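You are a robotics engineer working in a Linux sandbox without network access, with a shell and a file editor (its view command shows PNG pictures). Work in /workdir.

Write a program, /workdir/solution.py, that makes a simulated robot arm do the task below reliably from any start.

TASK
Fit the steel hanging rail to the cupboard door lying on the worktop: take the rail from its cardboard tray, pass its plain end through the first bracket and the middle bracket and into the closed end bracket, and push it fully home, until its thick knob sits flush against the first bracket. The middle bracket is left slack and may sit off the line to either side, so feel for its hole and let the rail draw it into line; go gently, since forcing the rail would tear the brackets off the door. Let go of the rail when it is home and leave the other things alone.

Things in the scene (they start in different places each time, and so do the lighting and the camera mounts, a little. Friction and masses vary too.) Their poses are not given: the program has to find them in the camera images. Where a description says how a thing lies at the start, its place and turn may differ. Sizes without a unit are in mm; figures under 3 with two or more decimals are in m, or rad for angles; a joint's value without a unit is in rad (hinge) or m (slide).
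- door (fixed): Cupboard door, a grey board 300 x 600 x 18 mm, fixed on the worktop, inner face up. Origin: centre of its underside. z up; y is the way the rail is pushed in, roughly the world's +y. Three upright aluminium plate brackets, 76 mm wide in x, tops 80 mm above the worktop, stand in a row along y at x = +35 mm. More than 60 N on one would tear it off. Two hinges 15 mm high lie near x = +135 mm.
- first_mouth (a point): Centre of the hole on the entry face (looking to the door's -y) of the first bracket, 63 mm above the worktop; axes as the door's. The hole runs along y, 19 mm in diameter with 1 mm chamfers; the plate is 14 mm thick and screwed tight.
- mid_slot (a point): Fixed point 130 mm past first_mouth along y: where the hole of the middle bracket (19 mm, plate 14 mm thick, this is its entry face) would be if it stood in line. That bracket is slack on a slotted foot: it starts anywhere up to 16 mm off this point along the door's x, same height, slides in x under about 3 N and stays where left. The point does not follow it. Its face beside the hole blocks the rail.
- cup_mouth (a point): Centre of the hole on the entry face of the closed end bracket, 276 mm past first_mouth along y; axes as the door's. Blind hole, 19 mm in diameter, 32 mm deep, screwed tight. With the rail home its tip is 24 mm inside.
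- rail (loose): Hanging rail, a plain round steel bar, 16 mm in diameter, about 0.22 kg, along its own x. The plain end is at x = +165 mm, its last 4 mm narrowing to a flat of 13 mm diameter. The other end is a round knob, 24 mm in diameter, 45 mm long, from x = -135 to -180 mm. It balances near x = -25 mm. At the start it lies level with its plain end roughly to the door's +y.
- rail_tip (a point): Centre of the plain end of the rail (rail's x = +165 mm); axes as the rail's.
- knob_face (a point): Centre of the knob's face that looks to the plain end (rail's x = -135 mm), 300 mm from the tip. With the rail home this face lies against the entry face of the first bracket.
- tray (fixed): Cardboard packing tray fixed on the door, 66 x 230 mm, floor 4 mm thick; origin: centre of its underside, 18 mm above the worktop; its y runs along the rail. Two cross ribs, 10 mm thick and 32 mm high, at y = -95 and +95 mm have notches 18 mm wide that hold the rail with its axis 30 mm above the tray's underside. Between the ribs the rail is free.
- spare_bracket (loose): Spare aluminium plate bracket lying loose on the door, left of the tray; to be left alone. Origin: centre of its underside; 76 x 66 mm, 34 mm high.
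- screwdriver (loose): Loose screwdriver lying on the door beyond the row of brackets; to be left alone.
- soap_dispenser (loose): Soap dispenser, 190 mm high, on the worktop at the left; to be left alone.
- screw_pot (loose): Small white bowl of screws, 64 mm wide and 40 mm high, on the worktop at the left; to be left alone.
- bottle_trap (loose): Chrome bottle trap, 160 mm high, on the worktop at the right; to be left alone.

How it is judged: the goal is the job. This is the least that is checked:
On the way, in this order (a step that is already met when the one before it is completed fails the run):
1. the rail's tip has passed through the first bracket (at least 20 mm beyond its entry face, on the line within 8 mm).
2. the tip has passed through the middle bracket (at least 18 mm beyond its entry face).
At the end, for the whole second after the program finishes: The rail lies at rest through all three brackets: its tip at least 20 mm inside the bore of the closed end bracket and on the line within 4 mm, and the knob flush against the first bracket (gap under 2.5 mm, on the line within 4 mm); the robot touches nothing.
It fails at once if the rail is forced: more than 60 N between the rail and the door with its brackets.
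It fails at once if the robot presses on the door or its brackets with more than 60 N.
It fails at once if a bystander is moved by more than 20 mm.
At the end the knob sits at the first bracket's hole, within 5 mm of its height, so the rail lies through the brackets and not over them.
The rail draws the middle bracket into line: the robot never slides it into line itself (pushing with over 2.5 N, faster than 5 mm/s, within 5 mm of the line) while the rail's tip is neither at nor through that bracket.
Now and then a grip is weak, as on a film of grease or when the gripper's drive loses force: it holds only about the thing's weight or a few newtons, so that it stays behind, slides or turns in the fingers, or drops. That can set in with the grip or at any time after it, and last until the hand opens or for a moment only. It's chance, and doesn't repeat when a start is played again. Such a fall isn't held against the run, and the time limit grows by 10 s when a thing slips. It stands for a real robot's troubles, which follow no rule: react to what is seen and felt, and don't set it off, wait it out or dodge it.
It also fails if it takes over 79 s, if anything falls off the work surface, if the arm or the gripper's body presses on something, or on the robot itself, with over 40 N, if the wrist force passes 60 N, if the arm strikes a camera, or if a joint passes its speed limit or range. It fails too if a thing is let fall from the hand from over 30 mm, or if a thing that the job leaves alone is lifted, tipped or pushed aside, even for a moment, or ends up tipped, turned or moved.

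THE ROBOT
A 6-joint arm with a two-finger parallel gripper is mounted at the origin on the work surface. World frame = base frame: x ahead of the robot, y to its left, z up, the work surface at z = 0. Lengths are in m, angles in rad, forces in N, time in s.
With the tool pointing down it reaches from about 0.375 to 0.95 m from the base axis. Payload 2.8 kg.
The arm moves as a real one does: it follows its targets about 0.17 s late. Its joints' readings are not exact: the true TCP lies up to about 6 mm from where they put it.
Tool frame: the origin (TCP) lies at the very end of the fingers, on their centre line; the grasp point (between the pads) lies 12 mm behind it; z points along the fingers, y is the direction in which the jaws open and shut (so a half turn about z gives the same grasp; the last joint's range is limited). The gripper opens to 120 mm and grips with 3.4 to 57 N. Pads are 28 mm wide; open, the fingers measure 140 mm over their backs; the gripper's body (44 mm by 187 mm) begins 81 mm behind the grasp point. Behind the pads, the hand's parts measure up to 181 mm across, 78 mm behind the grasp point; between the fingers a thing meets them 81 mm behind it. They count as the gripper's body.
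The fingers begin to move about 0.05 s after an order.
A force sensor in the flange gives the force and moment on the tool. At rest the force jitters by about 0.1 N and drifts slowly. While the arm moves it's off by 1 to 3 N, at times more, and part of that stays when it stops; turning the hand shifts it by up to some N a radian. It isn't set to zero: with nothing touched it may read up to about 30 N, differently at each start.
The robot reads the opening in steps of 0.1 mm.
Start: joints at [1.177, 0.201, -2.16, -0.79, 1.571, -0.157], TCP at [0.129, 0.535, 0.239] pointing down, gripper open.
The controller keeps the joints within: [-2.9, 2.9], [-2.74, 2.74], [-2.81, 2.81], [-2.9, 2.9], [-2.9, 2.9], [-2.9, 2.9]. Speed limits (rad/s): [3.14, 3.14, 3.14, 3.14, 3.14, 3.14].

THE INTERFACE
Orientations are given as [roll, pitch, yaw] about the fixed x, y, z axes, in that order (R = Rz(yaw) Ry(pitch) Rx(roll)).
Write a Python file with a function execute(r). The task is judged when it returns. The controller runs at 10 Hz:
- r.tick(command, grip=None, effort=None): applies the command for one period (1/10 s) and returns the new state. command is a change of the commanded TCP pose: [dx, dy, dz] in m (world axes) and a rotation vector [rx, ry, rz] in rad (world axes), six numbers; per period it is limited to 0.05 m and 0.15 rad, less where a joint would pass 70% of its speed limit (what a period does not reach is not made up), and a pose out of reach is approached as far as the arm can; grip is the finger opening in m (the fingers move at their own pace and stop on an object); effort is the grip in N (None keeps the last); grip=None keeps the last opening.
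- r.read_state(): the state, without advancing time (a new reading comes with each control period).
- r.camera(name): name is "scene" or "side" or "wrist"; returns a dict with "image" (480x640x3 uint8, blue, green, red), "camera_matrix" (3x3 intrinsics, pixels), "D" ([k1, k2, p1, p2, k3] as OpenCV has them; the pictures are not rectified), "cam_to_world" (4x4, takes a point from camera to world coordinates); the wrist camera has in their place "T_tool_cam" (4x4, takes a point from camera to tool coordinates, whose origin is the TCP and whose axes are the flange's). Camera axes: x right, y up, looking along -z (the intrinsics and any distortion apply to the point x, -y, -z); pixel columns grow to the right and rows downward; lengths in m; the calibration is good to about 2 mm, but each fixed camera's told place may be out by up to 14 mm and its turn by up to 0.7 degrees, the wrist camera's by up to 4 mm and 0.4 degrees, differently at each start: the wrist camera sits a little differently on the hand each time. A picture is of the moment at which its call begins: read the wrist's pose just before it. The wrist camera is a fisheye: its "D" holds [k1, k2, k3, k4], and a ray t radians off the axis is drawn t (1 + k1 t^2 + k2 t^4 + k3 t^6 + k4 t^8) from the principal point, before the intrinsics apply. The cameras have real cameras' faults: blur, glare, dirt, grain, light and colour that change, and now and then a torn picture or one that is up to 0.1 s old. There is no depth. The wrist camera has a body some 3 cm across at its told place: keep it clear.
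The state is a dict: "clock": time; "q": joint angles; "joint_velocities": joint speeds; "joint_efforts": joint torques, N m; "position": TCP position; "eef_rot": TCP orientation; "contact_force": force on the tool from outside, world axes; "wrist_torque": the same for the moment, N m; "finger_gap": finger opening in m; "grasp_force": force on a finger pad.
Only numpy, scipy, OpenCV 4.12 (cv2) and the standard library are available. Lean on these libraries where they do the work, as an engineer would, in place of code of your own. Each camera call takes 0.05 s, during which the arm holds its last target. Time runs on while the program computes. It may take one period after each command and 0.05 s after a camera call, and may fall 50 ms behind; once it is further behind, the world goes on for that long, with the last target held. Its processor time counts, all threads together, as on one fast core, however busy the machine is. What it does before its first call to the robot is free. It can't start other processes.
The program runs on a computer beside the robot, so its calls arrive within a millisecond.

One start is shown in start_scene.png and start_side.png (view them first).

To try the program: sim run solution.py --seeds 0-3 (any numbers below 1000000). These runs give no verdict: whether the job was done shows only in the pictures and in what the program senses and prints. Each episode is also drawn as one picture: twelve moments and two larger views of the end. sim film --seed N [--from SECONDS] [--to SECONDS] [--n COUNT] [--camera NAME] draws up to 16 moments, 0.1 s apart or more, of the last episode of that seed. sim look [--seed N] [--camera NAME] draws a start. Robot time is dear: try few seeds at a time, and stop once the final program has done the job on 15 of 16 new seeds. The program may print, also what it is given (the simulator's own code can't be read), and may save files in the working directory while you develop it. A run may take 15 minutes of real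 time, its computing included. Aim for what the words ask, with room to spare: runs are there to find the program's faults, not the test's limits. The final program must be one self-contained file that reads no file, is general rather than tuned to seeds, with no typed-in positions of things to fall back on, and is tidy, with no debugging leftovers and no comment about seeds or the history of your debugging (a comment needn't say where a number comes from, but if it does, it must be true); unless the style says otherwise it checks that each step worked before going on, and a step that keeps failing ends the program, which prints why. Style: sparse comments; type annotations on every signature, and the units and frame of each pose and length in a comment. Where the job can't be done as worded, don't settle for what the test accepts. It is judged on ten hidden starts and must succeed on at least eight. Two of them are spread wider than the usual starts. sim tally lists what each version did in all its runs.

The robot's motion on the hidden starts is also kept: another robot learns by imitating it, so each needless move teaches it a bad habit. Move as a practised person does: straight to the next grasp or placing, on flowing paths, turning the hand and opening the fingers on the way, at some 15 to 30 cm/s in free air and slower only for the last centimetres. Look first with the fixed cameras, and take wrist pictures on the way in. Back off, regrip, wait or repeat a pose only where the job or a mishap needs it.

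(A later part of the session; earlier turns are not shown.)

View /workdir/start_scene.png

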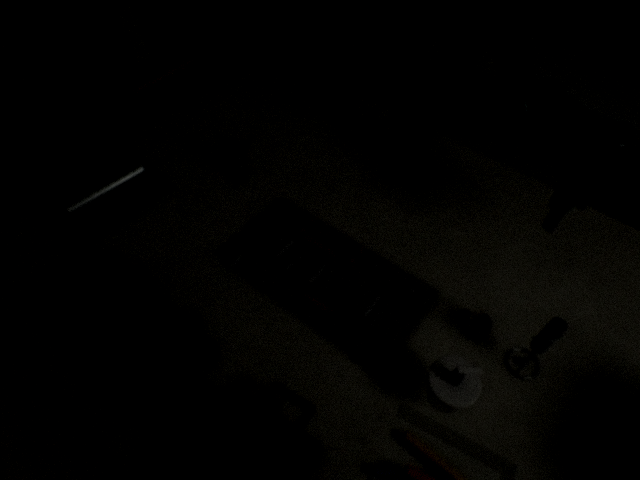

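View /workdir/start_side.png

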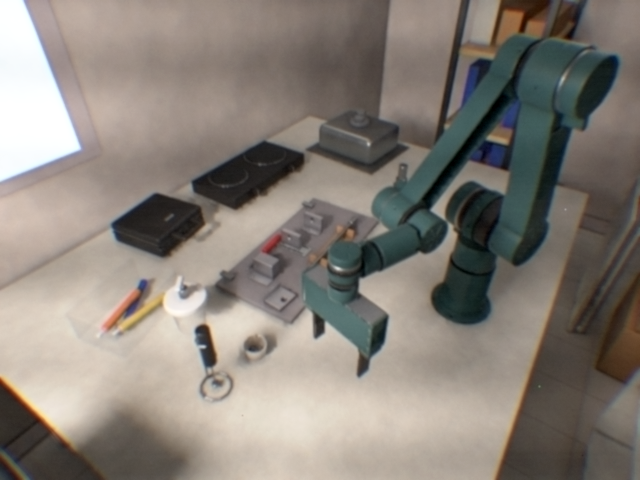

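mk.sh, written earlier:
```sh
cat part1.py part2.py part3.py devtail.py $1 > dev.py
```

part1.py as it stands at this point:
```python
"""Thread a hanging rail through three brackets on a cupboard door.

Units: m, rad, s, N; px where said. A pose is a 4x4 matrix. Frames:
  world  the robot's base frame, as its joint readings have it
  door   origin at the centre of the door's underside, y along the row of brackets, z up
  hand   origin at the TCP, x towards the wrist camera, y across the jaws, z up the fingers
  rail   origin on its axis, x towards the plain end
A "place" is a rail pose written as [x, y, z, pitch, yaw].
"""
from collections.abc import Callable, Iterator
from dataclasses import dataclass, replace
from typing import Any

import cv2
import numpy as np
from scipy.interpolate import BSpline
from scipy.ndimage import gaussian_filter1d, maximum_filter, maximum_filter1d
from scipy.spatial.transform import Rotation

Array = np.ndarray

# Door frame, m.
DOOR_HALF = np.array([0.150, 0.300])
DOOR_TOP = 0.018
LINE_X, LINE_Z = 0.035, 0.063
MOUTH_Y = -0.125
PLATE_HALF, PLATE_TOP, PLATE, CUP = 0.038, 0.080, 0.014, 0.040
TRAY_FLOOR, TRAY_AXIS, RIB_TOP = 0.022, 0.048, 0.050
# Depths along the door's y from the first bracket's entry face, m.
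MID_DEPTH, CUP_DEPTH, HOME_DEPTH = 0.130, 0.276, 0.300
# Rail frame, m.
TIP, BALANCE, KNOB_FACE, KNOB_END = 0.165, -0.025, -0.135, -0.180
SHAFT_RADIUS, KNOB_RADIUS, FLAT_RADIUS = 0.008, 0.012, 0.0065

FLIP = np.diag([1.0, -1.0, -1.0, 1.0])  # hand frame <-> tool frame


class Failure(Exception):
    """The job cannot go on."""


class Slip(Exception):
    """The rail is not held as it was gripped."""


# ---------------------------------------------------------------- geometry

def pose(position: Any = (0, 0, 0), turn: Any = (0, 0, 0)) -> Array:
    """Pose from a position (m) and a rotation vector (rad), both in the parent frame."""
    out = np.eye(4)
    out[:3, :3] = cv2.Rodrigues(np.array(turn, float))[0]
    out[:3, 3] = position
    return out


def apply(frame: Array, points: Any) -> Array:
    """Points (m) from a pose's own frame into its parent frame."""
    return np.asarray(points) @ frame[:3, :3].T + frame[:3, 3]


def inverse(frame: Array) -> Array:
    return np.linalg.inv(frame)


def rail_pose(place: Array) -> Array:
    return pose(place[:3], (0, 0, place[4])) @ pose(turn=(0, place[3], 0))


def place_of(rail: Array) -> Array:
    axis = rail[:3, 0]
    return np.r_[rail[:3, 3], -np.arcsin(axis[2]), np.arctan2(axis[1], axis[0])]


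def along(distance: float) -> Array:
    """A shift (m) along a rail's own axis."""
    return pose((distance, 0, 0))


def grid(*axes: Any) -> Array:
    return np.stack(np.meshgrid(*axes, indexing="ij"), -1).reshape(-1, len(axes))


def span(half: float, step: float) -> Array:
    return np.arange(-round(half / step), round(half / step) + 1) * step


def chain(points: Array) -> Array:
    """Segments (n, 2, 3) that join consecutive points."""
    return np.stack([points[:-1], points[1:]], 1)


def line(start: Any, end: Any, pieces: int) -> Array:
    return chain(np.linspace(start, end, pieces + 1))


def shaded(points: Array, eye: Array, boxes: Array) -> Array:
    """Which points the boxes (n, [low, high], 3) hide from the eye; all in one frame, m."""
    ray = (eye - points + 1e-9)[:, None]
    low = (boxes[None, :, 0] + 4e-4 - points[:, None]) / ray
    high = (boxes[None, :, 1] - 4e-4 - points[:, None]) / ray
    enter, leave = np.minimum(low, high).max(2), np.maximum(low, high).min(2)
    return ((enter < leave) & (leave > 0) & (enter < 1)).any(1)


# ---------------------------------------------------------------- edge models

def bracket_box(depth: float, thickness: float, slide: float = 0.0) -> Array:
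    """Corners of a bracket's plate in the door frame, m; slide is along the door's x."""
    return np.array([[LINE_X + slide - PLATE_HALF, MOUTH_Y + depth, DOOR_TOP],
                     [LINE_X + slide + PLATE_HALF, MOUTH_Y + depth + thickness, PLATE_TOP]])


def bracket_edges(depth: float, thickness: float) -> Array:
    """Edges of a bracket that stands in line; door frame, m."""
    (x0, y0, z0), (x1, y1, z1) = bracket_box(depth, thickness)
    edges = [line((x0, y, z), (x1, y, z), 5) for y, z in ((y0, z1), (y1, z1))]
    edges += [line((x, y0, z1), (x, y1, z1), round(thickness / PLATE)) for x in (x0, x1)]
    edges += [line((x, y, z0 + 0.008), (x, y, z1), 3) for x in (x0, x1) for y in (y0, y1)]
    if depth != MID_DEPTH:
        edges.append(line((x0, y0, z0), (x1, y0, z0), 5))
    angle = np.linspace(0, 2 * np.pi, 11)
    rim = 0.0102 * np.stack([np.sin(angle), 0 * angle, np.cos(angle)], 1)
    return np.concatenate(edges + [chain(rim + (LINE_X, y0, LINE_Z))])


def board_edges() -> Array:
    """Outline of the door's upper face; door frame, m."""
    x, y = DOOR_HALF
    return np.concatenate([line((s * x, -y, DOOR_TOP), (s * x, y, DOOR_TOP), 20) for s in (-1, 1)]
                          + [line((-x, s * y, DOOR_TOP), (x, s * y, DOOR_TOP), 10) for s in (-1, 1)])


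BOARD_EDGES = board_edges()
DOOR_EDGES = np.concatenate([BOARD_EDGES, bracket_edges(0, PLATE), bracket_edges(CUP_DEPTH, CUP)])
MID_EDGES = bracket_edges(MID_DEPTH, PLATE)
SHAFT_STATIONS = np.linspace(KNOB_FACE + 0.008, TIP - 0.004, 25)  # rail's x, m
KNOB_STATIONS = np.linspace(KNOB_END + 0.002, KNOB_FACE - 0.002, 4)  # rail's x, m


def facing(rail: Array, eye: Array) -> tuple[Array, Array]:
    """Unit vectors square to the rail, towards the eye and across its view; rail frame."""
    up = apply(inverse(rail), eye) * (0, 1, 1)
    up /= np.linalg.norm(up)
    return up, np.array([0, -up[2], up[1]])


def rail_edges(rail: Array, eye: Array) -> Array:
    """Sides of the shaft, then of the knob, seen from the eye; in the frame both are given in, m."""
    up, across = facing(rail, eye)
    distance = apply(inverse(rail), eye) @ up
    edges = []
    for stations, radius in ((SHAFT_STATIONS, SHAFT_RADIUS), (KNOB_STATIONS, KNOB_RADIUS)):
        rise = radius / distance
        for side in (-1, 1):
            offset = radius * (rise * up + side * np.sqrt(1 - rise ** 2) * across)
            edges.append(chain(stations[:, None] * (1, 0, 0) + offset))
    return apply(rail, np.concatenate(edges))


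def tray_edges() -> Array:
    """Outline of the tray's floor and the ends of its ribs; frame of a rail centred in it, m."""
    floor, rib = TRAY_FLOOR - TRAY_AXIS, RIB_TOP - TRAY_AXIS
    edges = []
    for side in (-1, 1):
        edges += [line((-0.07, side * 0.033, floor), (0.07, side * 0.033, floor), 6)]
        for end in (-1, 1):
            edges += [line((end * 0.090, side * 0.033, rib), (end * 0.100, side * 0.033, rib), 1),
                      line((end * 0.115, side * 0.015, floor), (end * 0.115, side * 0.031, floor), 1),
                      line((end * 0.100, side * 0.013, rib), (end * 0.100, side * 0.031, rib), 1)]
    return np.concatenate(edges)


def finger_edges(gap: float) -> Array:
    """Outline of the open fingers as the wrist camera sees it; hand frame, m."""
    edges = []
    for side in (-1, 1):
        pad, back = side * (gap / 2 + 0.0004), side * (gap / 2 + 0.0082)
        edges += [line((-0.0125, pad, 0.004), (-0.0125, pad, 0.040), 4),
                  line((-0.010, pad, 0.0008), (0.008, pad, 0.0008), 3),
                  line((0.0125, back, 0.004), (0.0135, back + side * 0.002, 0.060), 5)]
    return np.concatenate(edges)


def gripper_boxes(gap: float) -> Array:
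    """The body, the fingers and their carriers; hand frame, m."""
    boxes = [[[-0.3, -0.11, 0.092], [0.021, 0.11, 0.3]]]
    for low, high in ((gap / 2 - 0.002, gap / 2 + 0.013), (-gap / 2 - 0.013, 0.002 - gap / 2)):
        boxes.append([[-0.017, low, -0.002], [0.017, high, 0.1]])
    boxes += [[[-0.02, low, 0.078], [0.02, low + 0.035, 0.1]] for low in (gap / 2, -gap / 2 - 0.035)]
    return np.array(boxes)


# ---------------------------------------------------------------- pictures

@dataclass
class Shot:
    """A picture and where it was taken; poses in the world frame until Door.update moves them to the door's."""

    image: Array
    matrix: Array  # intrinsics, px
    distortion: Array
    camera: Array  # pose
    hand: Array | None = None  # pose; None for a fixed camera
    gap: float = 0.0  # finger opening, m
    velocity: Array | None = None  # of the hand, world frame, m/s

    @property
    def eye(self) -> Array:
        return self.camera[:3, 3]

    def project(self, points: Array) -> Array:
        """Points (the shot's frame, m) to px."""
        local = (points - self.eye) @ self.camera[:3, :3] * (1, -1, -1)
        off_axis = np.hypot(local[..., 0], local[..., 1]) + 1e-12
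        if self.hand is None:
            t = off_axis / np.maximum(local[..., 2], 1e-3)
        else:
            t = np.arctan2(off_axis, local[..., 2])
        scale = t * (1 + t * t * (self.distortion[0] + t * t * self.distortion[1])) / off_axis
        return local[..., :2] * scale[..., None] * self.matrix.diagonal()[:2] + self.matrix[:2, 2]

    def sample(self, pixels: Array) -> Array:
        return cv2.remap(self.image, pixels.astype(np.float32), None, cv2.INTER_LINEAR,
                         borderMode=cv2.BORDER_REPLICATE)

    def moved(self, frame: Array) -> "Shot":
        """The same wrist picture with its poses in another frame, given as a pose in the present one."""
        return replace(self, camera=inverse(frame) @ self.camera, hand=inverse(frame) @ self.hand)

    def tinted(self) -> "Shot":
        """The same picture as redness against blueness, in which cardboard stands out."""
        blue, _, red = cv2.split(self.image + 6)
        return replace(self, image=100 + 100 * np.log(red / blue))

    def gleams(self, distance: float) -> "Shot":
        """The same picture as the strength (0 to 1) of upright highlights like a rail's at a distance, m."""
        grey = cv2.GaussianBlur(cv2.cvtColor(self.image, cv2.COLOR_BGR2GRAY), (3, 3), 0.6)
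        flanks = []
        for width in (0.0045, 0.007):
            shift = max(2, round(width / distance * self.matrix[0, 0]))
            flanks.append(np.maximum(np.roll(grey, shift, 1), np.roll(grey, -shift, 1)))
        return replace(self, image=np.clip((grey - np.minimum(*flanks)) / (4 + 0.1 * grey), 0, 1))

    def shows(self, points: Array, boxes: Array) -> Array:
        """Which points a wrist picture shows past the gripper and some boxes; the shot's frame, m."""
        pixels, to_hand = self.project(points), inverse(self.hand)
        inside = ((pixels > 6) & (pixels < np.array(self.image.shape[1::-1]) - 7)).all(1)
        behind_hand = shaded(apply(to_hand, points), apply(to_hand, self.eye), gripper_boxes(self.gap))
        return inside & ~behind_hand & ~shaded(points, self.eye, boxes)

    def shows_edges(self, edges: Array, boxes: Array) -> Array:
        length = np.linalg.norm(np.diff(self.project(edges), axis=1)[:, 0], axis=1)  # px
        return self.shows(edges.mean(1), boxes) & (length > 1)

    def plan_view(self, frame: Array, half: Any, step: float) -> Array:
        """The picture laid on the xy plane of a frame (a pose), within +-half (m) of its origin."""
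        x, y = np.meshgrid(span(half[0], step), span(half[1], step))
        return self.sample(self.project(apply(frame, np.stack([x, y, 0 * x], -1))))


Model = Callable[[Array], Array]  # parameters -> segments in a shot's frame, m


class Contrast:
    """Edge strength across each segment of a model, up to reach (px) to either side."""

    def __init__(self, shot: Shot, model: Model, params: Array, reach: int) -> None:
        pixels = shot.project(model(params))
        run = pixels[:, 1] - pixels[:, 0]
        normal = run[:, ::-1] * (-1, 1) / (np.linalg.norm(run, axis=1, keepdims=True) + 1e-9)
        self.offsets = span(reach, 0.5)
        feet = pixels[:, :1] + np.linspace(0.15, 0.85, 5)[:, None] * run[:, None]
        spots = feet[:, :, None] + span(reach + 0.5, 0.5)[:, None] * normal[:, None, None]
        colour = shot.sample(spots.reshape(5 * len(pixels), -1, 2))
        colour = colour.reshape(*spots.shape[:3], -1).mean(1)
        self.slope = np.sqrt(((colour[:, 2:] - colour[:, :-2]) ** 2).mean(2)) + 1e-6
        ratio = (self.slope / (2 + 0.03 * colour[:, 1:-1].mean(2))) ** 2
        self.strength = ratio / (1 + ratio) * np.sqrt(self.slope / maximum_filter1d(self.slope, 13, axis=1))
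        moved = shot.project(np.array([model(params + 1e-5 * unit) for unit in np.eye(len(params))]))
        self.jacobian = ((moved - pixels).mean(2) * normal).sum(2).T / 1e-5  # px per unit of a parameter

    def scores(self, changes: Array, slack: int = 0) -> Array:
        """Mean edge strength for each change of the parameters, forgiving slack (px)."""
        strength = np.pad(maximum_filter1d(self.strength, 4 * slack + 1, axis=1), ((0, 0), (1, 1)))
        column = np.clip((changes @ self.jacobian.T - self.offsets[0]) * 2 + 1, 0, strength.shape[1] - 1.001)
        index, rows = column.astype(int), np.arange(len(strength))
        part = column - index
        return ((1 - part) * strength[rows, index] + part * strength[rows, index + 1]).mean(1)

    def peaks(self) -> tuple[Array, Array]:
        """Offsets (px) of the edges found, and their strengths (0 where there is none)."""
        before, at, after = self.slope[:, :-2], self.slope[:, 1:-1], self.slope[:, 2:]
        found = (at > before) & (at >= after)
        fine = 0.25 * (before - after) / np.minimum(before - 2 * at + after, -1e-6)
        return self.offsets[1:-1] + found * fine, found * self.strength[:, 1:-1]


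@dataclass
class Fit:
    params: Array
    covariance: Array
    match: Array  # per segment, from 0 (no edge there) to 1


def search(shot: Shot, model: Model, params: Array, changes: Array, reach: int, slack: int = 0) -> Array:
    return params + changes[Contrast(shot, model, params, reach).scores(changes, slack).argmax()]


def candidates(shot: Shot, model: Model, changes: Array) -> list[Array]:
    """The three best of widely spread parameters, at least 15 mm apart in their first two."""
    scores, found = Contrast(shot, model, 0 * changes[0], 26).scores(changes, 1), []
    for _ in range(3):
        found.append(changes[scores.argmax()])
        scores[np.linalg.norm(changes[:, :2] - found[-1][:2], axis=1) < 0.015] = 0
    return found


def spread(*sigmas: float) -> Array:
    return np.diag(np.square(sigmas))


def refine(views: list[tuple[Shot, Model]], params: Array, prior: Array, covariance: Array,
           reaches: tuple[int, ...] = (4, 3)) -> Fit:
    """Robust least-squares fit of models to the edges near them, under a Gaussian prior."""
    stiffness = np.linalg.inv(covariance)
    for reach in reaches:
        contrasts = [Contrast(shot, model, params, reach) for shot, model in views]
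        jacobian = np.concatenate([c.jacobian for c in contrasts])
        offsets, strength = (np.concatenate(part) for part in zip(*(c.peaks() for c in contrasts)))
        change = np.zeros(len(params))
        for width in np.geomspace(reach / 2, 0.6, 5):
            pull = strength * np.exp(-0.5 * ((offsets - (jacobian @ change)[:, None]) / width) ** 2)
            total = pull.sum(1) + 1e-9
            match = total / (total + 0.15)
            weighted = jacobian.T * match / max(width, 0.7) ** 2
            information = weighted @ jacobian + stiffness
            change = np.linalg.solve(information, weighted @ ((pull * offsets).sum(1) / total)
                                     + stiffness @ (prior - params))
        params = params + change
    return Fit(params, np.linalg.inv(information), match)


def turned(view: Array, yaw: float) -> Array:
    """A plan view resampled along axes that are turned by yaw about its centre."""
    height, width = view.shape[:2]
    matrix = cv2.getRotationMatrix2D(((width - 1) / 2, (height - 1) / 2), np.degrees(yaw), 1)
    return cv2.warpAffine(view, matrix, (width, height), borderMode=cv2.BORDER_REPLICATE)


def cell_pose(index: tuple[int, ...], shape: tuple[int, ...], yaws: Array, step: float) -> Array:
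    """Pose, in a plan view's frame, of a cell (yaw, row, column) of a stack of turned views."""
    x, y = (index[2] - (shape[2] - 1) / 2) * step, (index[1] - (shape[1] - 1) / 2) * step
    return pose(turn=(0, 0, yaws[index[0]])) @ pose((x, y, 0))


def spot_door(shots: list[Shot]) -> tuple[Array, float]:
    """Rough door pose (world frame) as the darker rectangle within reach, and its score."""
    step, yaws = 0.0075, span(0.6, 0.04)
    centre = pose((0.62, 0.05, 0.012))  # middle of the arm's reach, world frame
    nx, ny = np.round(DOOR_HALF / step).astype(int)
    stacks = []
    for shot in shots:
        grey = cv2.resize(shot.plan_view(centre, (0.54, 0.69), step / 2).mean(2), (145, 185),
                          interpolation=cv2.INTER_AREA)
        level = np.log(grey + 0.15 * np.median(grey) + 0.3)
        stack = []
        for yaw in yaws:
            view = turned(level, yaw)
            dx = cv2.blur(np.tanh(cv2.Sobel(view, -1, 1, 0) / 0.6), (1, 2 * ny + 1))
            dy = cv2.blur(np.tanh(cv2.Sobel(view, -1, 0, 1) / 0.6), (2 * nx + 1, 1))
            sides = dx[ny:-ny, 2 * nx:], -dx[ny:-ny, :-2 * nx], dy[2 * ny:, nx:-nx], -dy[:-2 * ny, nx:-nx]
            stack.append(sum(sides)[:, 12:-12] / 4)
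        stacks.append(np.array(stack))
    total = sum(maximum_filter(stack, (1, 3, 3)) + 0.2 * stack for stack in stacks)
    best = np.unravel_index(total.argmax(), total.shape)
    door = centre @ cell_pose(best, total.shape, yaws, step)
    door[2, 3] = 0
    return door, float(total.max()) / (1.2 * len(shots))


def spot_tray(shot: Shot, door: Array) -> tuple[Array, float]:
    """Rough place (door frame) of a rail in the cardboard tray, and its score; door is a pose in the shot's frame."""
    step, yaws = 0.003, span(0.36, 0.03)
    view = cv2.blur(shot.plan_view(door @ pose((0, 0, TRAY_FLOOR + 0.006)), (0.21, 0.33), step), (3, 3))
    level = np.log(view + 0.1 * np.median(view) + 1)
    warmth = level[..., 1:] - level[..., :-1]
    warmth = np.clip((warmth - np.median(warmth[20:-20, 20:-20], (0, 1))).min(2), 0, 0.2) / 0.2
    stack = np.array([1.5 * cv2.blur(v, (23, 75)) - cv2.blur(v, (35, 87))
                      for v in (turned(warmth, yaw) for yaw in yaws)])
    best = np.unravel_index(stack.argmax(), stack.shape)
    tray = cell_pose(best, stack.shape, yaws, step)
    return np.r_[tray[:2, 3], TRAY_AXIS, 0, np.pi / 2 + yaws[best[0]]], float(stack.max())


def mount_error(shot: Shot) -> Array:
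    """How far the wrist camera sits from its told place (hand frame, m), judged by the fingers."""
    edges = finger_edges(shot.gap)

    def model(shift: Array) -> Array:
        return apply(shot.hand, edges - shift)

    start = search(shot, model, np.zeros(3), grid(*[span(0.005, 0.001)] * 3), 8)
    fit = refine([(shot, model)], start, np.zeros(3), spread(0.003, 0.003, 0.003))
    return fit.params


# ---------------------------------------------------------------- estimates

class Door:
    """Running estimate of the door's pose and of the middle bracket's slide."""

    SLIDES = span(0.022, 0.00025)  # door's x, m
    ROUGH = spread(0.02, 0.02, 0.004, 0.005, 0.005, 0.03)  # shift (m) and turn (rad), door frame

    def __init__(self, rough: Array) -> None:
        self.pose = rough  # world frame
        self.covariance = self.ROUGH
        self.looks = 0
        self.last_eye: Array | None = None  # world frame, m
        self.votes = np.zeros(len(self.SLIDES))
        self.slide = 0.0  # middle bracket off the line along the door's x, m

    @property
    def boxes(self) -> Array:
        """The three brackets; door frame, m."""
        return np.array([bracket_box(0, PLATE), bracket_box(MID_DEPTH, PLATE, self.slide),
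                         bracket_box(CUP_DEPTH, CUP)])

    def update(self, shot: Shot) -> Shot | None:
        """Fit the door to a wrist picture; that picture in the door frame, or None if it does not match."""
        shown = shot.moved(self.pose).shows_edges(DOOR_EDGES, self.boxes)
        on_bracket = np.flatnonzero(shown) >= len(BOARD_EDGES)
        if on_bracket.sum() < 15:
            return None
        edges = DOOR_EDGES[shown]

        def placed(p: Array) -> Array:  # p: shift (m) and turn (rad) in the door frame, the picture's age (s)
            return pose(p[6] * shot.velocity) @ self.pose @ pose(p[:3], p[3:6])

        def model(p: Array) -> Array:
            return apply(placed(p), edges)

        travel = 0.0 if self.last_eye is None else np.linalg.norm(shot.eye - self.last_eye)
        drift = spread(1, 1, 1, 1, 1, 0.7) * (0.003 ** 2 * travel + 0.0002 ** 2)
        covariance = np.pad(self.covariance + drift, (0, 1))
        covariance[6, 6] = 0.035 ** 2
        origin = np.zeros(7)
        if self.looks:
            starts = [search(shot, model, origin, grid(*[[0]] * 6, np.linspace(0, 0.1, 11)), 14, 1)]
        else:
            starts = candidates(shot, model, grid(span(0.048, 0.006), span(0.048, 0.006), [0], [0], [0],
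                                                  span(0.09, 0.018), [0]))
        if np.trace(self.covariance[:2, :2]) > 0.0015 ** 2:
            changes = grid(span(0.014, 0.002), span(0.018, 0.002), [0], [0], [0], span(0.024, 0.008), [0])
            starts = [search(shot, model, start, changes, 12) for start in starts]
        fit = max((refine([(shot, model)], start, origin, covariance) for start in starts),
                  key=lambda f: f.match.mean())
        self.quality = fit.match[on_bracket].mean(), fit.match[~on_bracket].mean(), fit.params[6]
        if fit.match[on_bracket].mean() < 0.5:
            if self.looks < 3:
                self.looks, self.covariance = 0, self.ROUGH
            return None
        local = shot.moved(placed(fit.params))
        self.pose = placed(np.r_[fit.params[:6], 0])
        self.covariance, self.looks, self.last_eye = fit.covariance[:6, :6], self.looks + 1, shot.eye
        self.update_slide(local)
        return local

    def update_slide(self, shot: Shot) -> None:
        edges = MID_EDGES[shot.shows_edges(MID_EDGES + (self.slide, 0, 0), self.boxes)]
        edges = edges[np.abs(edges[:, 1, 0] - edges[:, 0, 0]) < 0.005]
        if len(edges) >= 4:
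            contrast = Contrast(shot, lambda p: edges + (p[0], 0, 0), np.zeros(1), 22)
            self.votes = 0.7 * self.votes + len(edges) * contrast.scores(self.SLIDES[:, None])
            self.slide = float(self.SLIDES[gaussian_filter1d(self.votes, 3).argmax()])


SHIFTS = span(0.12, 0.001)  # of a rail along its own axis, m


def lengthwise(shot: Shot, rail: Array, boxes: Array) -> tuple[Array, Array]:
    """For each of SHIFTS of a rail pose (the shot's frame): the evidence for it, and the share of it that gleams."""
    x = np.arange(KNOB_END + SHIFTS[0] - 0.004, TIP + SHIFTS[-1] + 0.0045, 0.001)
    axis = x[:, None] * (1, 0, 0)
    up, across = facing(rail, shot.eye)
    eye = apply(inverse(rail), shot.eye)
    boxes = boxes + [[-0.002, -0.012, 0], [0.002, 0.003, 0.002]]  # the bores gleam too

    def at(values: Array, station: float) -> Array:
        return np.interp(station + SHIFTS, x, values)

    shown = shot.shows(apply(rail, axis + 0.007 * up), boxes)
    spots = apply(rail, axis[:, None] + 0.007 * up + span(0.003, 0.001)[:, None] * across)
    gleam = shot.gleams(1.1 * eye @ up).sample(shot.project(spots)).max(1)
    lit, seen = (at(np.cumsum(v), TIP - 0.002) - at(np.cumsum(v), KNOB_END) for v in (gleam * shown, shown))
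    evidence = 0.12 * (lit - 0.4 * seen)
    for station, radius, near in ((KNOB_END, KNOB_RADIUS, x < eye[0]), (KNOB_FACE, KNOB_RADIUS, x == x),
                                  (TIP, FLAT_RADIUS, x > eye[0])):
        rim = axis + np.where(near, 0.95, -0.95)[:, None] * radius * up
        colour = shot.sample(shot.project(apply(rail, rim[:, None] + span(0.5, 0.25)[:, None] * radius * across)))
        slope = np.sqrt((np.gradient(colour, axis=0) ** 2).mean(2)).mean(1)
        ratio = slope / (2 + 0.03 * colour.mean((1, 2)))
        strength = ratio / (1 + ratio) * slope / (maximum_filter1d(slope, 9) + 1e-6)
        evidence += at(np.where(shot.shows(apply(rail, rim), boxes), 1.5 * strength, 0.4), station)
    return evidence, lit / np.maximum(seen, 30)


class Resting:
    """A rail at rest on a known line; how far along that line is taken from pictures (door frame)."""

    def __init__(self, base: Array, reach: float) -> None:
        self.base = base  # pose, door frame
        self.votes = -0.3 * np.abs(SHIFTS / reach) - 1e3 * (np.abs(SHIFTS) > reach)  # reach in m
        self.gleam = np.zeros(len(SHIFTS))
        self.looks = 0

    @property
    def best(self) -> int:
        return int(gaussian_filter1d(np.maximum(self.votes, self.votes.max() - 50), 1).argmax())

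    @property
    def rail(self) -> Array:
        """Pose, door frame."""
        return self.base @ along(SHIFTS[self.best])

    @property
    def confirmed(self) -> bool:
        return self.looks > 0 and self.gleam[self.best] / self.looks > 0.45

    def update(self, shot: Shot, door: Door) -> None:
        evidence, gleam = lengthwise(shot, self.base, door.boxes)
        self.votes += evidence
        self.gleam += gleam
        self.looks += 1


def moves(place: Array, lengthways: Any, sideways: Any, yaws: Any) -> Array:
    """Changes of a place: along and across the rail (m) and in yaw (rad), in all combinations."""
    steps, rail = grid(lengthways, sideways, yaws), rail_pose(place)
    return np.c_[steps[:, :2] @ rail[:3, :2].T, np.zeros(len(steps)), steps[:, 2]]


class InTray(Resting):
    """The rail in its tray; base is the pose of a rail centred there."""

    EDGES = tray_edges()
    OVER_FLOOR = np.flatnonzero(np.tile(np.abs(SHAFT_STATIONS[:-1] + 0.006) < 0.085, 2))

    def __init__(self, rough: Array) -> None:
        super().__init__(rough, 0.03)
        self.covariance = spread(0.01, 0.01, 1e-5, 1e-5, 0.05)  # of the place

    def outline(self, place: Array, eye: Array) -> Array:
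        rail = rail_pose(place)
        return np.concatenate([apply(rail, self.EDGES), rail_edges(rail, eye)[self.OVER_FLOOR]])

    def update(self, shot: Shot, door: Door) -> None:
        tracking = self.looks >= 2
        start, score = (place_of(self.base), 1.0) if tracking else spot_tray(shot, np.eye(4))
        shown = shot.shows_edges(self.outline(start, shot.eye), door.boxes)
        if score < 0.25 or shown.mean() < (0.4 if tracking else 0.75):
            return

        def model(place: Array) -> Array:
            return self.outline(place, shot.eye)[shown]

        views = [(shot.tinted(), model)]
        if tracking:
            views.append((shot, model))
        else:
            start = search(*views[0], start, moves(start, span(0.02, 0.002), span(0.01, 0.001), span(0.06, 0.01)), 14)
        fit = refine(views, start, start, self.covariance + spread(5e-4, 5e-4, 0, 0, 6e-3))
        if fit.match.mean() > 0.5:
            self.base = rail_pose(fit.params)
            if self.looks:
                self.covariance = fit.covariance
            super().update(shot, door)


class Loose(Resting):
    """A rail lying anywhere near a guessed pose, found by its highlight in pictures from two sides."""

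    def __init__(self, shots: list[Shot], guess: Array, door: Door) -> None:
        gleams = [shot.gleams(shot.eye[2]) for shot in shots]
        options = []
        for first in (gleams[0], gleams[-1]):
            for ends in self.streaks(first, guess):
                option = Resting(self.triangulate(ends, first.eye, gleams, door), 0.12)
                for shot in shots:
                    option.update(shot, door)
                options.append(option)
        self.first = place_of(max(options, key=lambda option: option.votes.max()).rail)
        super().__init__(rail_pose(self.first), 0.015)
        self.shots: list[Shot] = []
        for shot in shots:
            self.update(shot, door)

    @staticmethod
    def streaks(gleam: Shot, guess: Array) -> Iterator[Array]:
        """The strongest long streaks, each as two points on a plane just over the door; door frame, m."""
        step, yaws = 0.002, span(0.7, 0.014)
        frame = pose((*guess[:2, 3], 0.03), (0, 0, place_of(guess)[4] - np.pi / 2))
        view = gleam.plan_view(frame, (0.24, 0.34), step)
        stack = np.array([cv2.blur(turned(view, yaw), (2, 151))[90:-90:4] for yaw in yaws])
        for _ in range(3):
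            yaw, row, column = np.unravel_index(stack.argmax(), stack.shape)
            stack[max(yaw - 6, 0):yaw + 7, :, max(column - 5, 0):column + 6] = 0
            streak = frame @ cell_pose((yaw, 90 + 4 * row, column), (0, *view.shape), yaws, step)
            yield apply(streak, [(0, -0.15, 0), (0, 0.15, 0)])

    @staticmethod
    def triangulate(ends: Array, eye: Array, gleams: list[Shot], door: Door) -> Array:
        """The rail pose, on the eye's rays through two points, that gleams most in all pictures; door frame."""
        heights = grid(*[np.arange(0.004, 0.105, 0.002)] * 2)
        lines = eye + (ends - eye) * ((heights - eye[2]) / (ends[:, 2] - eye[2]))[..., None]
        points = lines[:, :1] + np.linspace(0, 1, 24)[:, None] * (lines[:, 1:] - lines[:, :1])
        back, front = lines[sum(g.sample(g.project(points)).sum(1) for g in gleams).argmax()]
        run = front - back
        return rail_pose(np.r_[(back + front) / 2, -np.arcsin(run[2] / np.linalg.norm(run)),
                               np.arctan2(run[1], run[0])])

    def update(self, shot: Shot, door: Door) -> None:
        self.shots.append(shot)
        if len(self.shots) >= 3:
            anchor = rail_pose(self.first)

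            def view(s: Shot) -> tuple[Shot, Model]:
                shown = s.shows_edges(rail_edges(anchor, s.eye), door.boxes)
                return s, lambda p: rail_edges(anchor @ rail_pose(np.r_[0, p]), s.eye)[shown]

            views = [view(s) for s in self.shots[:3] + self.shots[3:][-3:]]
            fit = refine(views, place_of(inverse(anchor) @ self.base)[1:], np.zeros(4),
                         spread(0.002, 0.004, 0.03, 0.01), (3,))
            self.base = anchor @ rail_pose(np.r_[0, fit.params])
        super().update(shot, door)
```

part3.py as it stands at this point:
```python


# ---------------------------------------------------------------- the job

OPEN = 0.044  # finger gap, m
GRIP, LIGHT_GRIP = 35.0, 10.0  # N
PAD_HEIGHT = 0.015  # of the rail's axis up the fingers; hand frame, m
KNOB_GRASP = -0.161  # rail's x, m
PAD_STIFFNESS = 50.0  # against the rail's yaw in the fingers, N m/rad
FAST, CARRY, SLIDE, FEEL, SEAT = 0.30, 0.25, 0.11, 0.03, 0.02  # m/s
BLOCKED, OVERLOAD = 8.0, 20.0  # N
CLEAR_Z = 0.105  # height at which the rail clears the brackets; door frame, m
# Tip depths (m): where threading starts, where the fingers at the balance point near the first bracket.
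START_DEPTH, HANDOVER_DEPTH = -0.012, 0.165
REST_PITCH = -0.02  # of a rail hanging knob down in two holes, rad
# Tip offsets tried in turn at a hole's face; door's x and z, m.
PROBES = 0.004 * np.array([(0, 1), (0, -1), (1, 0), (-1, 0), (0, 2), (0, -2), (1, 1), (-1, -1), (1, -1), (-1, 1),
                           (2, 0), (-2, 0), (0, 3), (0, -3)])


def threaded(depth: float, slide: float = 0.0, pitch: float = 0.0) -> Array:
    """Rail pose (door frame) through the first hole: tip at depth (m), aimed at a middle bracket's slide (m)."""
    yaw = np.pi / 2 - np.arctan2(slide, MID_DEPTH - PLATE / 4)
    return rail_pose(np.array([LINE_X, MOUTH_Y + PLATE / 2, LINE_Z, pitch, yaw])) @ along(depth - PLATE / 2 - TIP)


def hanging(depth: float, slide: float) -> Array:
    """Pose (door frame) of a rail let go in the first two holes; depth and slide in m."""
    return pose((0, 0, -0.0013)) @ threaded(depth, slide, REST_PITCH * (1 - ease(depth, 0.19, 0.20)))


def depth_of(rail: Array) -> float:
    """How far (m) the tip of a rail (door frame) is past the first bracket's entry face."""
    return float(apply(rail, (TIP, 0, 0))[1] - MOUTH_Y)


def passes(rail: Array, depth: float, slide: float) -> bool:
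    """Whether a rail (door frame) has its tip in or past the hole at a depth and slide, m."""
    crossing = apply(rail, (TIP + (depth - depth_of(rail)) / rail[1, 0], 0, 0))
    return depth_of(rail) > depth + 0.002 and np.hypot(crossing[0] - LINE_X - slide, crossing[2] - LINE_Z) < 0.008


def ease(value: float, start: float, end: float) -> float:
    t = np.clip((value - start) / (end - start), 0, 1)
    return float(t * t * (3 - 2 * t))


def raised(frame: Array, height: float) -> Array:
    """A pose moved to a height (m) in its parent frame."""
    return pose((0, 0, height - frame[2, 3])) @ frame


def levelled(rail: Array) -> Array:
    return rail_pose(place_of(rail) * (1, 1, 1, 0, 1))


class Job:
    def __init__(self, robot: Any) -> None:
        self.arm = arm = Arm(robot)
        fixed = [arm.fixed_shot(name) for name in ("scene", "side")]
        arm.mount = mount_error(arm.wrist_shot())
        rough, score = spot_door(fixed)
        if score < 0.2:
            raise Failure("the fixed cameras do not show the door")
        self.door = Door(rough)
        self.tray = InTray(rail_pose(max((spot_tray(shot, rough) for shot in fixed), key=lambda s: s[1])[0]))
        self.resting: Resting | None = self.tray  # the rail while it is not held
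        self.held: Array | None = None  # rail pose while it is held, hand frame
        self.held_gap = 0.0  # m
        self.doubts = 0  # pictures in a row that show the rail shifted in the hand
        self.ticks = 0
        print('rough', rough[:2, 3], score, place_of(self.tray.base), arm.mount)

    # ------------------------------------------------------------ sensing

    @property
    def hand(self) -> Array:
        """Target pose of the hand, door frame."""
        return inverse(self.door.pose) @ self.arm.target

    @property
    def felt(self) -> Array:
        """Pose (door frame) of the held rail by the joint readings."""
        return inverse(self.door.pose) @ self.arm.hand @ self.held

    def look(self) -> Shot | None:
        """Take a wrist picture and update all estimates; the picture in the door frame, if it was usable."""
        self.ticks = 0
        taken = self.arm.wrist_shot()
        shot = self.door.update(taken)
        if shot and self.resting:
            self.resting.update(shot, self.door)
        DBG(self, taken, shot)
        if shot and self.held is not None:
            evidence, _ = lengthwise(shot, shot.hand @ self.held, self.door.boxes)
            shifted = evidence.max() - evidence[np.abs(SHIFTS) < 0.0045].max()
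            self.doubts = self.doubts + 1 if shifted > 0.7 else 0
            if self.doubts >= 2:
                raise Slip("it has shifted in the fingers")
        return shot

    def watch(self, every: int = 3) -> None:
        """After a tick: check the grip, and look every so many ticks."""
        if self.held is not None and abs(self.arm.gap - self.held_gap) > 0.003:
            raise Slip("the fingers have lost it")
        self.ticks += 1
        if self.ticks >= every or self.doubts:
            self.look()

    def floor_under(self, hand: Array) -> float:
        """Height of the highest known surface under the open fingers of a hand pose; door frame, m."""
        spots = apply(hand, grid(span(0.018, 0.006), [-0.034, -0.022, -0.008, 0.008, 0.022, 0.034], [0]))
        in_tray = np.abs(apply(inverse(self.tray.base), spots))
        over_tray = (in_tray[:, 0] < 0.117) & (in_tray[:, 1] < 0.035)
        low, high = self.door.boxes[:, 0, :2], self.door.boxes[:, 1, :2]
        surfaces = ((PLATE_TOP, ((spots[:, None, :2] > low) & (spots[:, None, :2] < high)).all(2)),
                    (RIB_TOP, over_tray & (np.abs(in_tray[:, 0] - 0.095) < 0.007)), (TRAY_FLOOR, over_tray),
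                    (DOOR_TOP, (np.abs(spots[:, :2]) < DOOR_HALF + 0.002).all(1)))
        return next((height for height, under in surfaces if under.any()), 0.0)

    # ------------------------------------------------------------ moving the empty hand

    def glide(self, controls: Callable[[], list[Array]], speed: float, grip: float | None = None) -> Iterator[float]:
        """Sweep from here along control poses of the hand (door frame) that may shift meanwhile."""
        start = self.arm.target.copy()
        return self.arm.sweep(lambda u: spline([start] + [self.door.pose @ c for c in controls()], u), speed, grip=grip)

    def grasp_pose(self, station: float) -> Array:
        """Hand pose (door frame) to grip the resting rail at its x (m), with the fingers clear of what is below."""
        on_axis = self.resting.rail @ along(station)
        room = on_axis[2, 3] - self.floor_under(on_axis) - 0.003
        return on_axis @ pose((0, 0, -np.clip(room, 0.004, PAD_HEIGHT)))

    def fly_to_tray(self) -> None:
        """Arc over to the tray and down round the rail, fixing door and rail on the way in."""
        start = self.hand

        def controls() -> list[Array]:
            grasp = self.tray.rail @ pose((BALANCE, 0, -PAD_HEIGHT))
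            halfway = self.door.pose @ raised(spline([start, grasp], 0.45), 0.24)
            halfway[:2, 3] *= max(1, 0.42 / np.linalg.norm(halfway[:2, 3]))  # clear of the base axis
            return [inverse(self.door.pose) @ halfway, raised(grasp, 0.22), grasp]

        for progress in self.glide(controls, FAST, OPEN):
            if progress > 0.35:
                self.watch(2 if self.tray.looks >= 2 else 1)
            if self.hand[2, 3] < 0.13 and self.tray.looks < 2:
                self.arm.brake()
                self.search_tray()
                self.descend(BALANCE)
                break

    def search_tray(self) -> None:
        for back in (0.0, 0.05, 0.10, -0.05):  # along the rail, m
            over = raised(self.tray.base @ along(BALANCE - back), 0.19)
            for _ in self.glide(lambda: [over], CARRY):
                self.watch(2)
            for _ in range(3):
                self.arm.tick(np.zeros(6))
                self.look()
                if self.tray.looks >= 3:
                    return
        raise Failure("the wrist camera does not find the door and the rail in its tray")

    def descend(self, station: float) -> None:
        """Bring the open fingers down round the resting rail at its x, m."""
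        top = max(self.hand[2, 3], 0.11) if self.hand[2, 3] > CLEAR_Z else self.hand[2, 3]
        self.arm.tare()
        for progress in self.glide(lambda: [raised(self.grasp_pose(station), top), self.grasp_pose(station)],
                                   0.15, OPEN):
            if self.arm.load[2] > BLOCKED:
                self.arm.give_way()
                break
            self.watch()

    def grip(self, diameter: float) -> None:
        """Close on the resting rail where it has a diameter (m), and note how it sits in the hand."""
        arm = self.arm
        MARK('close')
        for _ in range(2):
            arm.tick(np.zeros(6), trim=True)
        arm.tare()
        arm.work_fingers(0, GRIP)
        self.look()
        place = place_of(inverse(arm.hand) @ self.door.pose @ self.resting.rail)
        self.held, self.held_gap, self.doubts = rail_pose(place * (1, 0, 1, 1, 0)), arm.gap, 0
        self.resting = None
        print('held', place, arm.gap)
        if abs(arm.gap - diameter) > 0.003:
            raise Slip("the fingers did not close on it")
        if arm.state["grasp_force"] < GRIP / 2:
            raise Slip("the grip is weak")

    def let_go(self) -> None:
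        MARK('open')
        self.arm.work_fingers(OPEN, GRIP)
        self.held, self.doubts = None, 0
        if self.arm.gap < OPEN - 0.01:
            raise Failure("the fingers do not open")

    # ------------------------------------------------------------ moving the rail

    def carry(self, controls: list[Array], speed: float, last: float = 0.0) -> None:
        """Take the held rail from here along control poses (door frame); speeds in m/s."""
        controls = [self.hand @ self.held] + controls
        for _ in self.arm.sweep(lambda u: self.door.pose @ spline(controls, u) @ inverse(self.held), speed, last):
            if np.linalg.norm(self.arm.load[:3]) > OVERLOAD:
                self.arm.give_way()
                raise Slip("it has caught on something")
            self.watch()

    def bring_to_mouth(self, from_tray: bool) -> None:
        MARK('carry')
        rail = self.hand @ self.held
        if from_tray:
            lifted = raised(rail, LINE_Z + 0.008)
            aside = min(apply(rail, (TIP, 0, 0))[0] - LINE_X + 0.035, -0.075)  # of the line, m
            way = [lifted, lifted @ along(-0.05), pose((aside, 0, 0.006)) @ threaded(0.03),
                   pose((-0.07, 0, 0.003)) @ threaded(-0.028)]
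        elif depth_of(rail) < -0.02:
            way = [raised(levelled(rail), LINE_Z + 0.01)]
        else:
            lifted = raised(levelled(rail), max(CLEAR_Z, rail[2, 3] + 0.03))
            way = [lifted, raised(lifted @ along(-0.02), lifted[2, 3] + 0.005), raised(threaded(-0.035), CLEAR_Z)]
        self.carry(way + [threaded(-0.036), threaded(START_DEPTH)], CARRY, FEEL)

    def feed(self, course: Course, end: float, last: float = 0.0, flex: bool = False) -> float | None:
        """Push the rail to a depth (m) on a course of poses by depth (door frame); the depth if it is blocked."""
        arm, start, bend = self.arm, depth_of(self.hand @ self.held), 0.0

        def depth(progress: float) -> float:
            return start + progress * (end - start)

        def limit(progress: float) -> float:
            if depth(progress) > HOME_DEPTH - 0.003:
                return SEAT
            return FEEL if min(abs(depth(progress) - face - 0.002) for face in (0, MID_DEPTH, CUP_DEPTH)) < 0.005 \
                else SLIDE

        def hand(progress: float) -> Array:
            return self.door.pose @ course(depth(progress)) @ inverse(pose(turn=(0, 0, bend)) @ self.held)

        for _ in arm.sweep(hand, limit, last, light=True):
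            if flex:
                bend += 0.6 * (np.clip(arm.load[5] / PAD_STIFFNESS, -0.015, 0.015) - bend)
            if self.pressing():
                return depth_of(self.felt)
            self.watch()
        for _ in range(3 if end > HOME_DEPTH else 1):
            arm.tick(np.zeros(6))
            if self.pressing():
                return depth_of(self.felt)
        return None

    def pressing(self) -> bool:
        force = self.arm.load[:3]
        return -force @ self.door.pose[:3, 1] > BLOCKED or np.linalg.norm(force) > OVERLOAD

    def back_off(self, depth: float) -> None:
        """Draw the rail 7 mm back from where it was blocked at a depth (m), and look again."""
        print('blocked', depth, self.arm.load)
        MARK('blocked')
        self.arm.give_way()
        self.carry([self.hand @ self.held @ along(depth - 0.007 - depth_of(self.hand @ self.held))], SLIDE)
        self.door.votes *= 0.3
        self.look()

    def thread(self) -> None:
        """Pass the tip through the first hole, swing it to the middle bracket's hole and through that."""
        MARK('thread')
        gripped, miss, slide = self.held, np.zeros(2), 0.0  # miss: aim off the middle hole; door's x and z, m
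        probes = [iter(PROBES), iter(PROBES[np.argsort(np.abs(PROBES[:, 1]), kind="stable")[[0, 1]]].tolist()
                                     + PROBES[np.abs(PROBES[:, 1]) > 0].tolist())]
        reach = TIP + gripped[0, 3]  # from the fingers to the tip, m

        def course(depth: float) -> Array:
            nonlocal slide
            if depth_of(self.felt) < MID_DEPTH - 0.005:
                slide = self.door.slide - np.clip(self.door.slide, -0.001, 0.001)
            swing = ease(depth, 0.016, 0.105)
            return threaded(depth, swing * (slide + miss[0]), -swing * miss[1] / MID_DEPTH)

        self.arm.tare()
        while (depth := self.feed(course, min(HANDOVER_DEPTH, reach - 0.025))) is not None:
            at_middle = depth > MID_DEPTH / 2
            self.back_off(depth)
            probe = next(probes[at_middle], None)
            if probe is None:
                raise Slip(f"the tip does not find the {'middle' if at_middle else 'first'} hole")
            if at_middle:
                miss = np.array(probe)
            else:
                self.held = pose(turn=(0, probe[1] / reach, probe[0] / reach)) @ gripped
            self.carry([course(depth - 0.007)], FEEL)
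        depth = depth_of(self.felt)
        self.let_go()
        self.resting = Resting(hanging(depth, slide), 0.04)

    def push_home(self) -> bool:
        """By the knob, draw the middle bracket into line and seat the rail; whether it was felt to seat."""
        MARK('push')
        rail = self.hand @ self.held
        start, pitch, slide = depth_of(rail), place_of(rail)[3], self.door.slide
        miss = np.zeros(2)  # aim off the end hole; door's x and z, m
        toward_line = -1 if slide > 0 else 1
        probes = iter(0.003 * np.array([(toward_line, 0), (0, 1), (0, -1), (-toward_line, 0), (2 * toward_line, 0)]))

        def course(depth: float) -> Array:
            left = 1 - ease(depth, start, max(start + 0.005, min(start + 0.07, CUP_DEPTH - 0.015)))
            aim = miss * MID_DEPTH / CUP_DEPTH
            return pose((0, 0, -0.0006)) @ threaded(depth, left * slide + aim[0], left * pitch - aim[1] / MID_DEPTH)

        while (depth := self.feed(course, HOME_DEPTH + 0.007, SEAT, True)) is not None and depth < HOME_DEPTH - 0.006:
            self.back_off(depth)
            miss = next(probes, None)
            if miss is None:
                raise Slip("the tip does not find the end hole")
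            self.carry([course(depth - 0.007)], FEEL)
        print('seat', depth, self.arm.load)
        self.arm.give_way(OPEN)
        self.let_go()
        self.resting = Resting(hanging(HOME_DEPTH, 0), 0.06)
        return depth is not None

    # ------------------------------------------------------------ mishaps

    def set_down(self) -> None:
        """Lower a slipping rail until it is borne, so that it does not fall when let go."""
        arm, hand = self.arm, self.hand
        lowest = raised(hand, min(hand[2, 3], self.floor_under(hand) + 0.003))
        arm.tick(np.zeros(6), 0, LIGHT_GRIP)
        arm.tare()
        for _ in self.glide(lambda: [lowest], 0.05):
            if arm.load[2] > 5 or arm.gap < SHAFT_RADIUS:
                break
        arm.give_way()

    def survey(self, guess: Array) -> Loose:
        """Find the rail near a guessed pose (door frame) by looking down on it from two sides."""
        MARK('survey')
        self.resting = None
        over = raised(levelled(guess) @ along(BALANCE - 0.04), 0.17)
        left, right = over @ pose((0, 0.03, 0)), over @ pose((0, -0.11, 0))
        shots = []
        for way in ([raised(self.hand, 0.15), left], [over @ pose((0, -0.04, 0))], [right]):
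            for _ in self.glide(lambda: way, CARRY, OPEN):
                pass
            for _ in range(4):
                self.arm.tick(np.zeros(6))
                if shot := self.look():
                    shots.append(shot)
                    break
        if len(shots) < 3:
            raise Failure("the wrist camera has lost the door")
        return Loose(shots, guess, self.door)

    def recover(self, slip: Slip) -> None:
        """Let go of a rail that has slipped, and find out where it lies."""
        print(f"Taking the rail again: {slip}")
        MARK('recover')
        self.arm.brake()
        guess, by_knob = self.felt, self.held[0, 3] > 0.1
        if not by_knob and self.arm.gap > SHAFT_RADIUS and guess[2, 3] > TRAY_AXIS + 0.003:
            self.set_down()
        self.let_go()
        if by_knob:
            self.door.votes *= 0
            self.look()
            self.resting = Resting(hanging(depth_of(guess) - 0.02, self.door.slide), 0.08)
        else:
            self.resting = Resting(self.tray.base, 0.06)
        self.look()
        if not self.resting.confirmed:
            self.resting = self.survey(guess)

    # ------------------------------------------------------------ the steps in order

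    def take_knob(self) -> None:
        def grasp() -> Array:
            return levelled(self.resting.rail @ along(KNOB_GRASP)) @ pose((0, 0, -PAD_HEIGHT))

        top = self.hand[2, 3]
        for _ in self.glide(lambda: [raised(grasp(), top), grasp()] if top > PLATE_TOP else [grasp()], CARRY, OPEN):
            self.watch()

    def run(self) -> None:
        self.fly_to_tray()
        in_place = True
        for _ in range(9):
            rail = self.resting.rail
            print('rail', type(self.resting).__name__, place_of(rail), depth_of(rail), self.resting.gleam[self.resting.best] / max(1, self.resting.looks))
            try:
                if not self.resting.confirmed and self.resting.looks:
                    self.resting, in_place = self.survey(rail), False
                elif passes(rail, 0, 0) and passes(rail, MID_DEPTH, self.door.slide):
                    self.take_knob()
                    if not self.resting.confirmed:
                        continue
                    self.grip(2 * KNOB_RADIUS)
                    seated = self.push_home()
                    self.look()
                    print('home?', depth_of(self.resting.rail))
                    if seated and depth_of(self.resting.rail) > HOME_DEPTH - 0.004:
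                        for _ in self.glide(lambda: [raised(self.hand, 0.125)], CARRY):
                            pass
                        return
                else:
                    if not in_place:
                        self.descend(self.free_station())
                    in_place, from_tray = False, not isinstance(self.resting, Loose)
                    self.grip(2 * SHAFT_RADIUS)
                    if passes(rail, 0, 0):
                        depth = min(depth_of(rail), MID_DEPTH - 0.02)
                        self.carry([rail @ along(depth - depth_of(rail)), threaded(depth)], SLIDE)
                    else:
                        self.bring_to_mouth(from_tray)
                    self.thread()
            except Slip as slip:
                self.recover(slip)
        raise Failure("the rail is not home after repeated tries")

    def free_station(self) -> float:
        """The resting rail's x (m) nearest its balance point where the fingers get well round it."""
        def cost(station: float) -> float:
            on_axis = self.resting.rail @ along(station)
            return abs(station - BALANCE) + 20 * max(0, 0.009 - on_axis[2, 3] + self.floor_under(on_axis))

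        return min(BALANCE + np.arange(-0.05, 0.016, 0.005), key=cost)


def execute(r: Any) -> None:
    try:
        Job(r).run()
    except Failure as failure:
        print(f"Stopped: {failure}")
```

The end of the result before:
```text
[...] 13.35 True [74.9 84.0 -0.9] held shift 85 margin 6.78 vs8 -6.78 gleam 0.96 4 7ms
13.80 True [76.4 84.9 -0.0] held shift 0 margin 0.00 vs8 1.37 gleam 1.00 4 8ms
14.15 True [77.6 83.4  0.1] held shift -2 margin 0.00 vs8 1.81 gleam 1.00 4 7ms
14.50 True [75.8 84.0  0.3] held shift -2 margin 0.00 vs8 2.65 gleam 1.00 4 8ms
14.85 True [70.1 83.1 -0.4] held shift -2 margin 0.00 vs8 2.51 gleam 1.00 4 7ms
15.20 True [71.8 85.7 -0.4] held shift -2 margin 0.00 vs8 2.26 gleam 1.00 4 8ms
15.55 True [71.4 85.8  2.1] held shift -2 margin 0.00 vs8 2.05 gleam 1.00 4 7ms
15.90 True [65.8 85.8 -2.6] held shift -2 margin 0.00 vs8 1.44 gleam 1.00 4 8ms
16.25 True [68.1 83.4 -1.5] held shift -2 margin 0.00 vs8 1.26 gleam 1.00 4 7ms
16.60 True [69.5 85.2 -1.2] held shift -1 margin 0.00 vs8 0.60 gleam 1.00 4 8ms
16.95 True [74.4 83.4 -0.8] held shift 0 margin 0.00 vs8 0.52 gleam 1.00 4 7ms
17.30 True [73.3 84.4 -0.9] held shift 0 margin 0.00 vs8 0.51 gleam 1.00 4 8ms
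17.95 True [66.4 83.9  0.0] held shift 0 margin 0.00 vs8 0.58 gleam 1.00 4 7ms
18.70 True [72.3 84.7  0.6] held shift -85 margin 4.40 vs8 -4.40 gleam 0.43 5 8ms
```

```bash
cd /workdir; python3 - <<'E'
s=open('part1.py').read()
s=s.replace("""    boxes = boxes + [[-0.002, -0.012, 0], [0.002, 0.003, 0.002]]  # the bores gleam too
""","""    boxes = boxes + BORE_GLEAM
""")
s=s.replace("""# of a rail along its own axis, m
""","""# of a rail along its own axis, m
BORE_GLEAM = np.array([[-0.002, -0.012, 0], [0.002, 0.003, 0.002]])  # widens a bracket's box; door frame, m
""")
s=s.replace("0.12 * (lit - 0.4 * seen)","0.15 * (lit - 0.6 * seen)")
s=s.replace('''class Resting:''','''def has_shifted(shot: Shot, rail: Array, boxes: Array) -> bool:
    """Whether a picture shows the rail's ends away from where a pose (the shot's frame) has them."""
    marks = apply(rail, [(TIP - 0.006, 0, 0.007), (TIP + 0.008, 0, 0.007), (KNOB_END, 0, KNOB_RADIUS)])
    shown = shot.shows(marks, boxes + BORE_GLEAM)
    if not (shown[:2].all() or shown[2]):
        return False
    evidence, _ = lengthwise(shot, rail, boxes)
    return evidence.max() > evidence[np.abs(SHIFTS) < 0.0045].max() + 0.7


class Resting:''')
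open('part1.py','w').write(s)
s=open('part3.py').read()
s=s.replace("""            evidence, _ = lengthwise(shot, shot.hand @ self.held, self.door.boxes)
            shifted = evidence.max() - evidence[np.abs(SHIFTS) < 0.0045].max()
            self.doubts = self.doubts + 1 if shifted > 0.7 else 0
""","""            self.doubts = self.doubts + 1 if has_shifted(shot, shot.hand @ self.held, self.door.boxes) else 0
""")
open('part3.py','w').write(s)
E
sh mk.sh; sim run dev.py --seeds 0-2,4
```

```text
seed 0: ran (22.27 s, 0.07 s of it while the program computed)
  peaks (forces smoothed over 0.04 s; joint_speed as a share of its limit): {'wrist_N': 26.3, 'joint_speed': 0.31}
  printed:
    rough [0.5471 0.1343] 0.4840017358462016 [-0.0802 -0.0264  0.048  -0.      1.6008] [ 0.0004  0.0005 -0.0022]
    rail InTray [-0.0841  0.0038  0.048   0.      1.6261] 0.293573107503171 0.9831893197184062
    held [ 0.0251  0.      0.0171 -0.0036 -0.0012] 0.015336
    blocked 0.0011247916023708338 [ 0.1047 -9.1172  0.6738 -1.7159  0.1028 -0.1583]
    blocked 0.001364902631246362 [ -1.9514 -16.7194   0.0318  -3.1563   0.364   -0.1592]
    blocked 0.0011528309261982228 [-1.1037 -9.9557  1.2755 -1.7439  0.1899 -0.0161]
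    blocked 0.0012148069556990326 [ -2.7533 -13.8607   0.8311  -2.5046   0.4919   0.0016]
    rail Resting [ 0.0351 -0.1257  0.0615 -0.02    1.5886] 0.164228728812238 0.0
    held [ 0.162   0.      0.0189 -0.0197 -0.0007] 0.023004
    seat 0.30257893063106356 [-4.5978 -9.3426 -0.2089 -1.6198  1.0193  0.4772]
    home? 0.303
    log 10526 clock 20.9667
seed 1: ran (17.8 s, 0.05 s of it while the program computed)
  peaks (forces smoothed over 0.04 s; joint_speed as a share of its limit): {'wrist_N': 15.87, 'joint_speed': 0.34}
  printed:
    rough [0.5549 0.175 ] 0.8181382218996684 [-0.0596 -0.0853  0.048  -0.      1.5408] [-0.0002 -0.0034 -0.0014]
    rail InTray [-0.09   -0.0932  0.048  -0.      1.6522] 0.19621744309850753 0.9160823952653094
    held [ 0.0281 -0.0004  0.019  -0.0025 -0.0006] 0.015336
    blocked -0.003797224575407099 [ -0.1049 -12.8274   1.2257  -2.3241  -0.0274  -0.0677]
    rail Resting [ 0.0354 -0.1267  0.0615 -0.02    1.6162] 0.16311533064291903 0.0
    held [ 0.1628  0.      0.0193 -0.0191 -0.0009] 0.023004
    seat 0.30078652505199294 [ -4.2896 -12.1878  -1.7317  -2.0067   0.8391   0.4521]
    home? 0.301
    log 10589 clock 16.5
seed 2: ran (16.77 s, 0.07 s of it while the program computed)
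  peaks (forces smoothed over 0.04 s; joint_speed as a share of its limit): {'wrist_N': 9.47, 'joint_speed': 0.27}
  printed:
    rough [0.5705 0.1606] 0.8357803026835124 [-0.0813 -0.047   0.048  -0.      1.6308] [ 0.0013 -0.0003 -0.0006]
    rail InTray [-0.0829 -0.0505  0.048  -0.      1.5962] 0.2394240240424021 0.9933593985649494
    held [ 0.0263  0.0005  0.018  -0.0027 -0.0042] 0.015336
    rail Resting [ 0.0343 -0.127   0.0615 -0.02    1.4939] 0.16246628633768256 0.0
    held [ 0.163  -0.0003  0.019  -0.0186 -0.0009] 0.023004
    seat 0.3016522073366245 [ 3.2398 -9.273  -1.1671 -1.6325 -0.5145 -0.4128]
    home? 0.303
    log 10694 clock 15.475
seed 4: ran (16.92 s, 0.07 s of it while the program computed)
  peaks (forces smoothed over 0.04 s; joint_speed as a share of its limit): {'wrist_N': 17.09, 'joint_speed': 0.31}
  printed:
    rough [0.5733 0.101 ] 0.7477441430091858 [-0.1043 -0.0538  0.048  -0.      1.4808] [-0.0025 -0.0005  0.0022]
    rail InTray [-0.0871 -0.0549  0.048   0.      1.4936] 0.23464881297944817 0.9997382239035464
    held [ 0.026   0.0008  0.0189 -0.0026  0.0015] 0.015336
    rail Resting [ 0.0348 -0.1267  0.0615 -0.02    1.5451] 0.1632444057019339 0.0
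    held [ 0.1631  0.0003  0.0188 -0.0202 -0.0004] 0.023004
    seat 0.30113143323061453 [-6.8397 -8.1748 13.1088 -1.3652  1.4512  0.029 ]
    home? 0.303
    log 10679 clock 15.625
seed 0 drawn, picture: /workdir/pics/film_12_0.png
seed 1 drawn, picture: /workdir/pics/film_12_1.png
seed 2 drawn, picture: /workdir/pics/film_12_2.png
seed 4 drawn, picture: /workdir/pics/film_12_4.png
4 run
```

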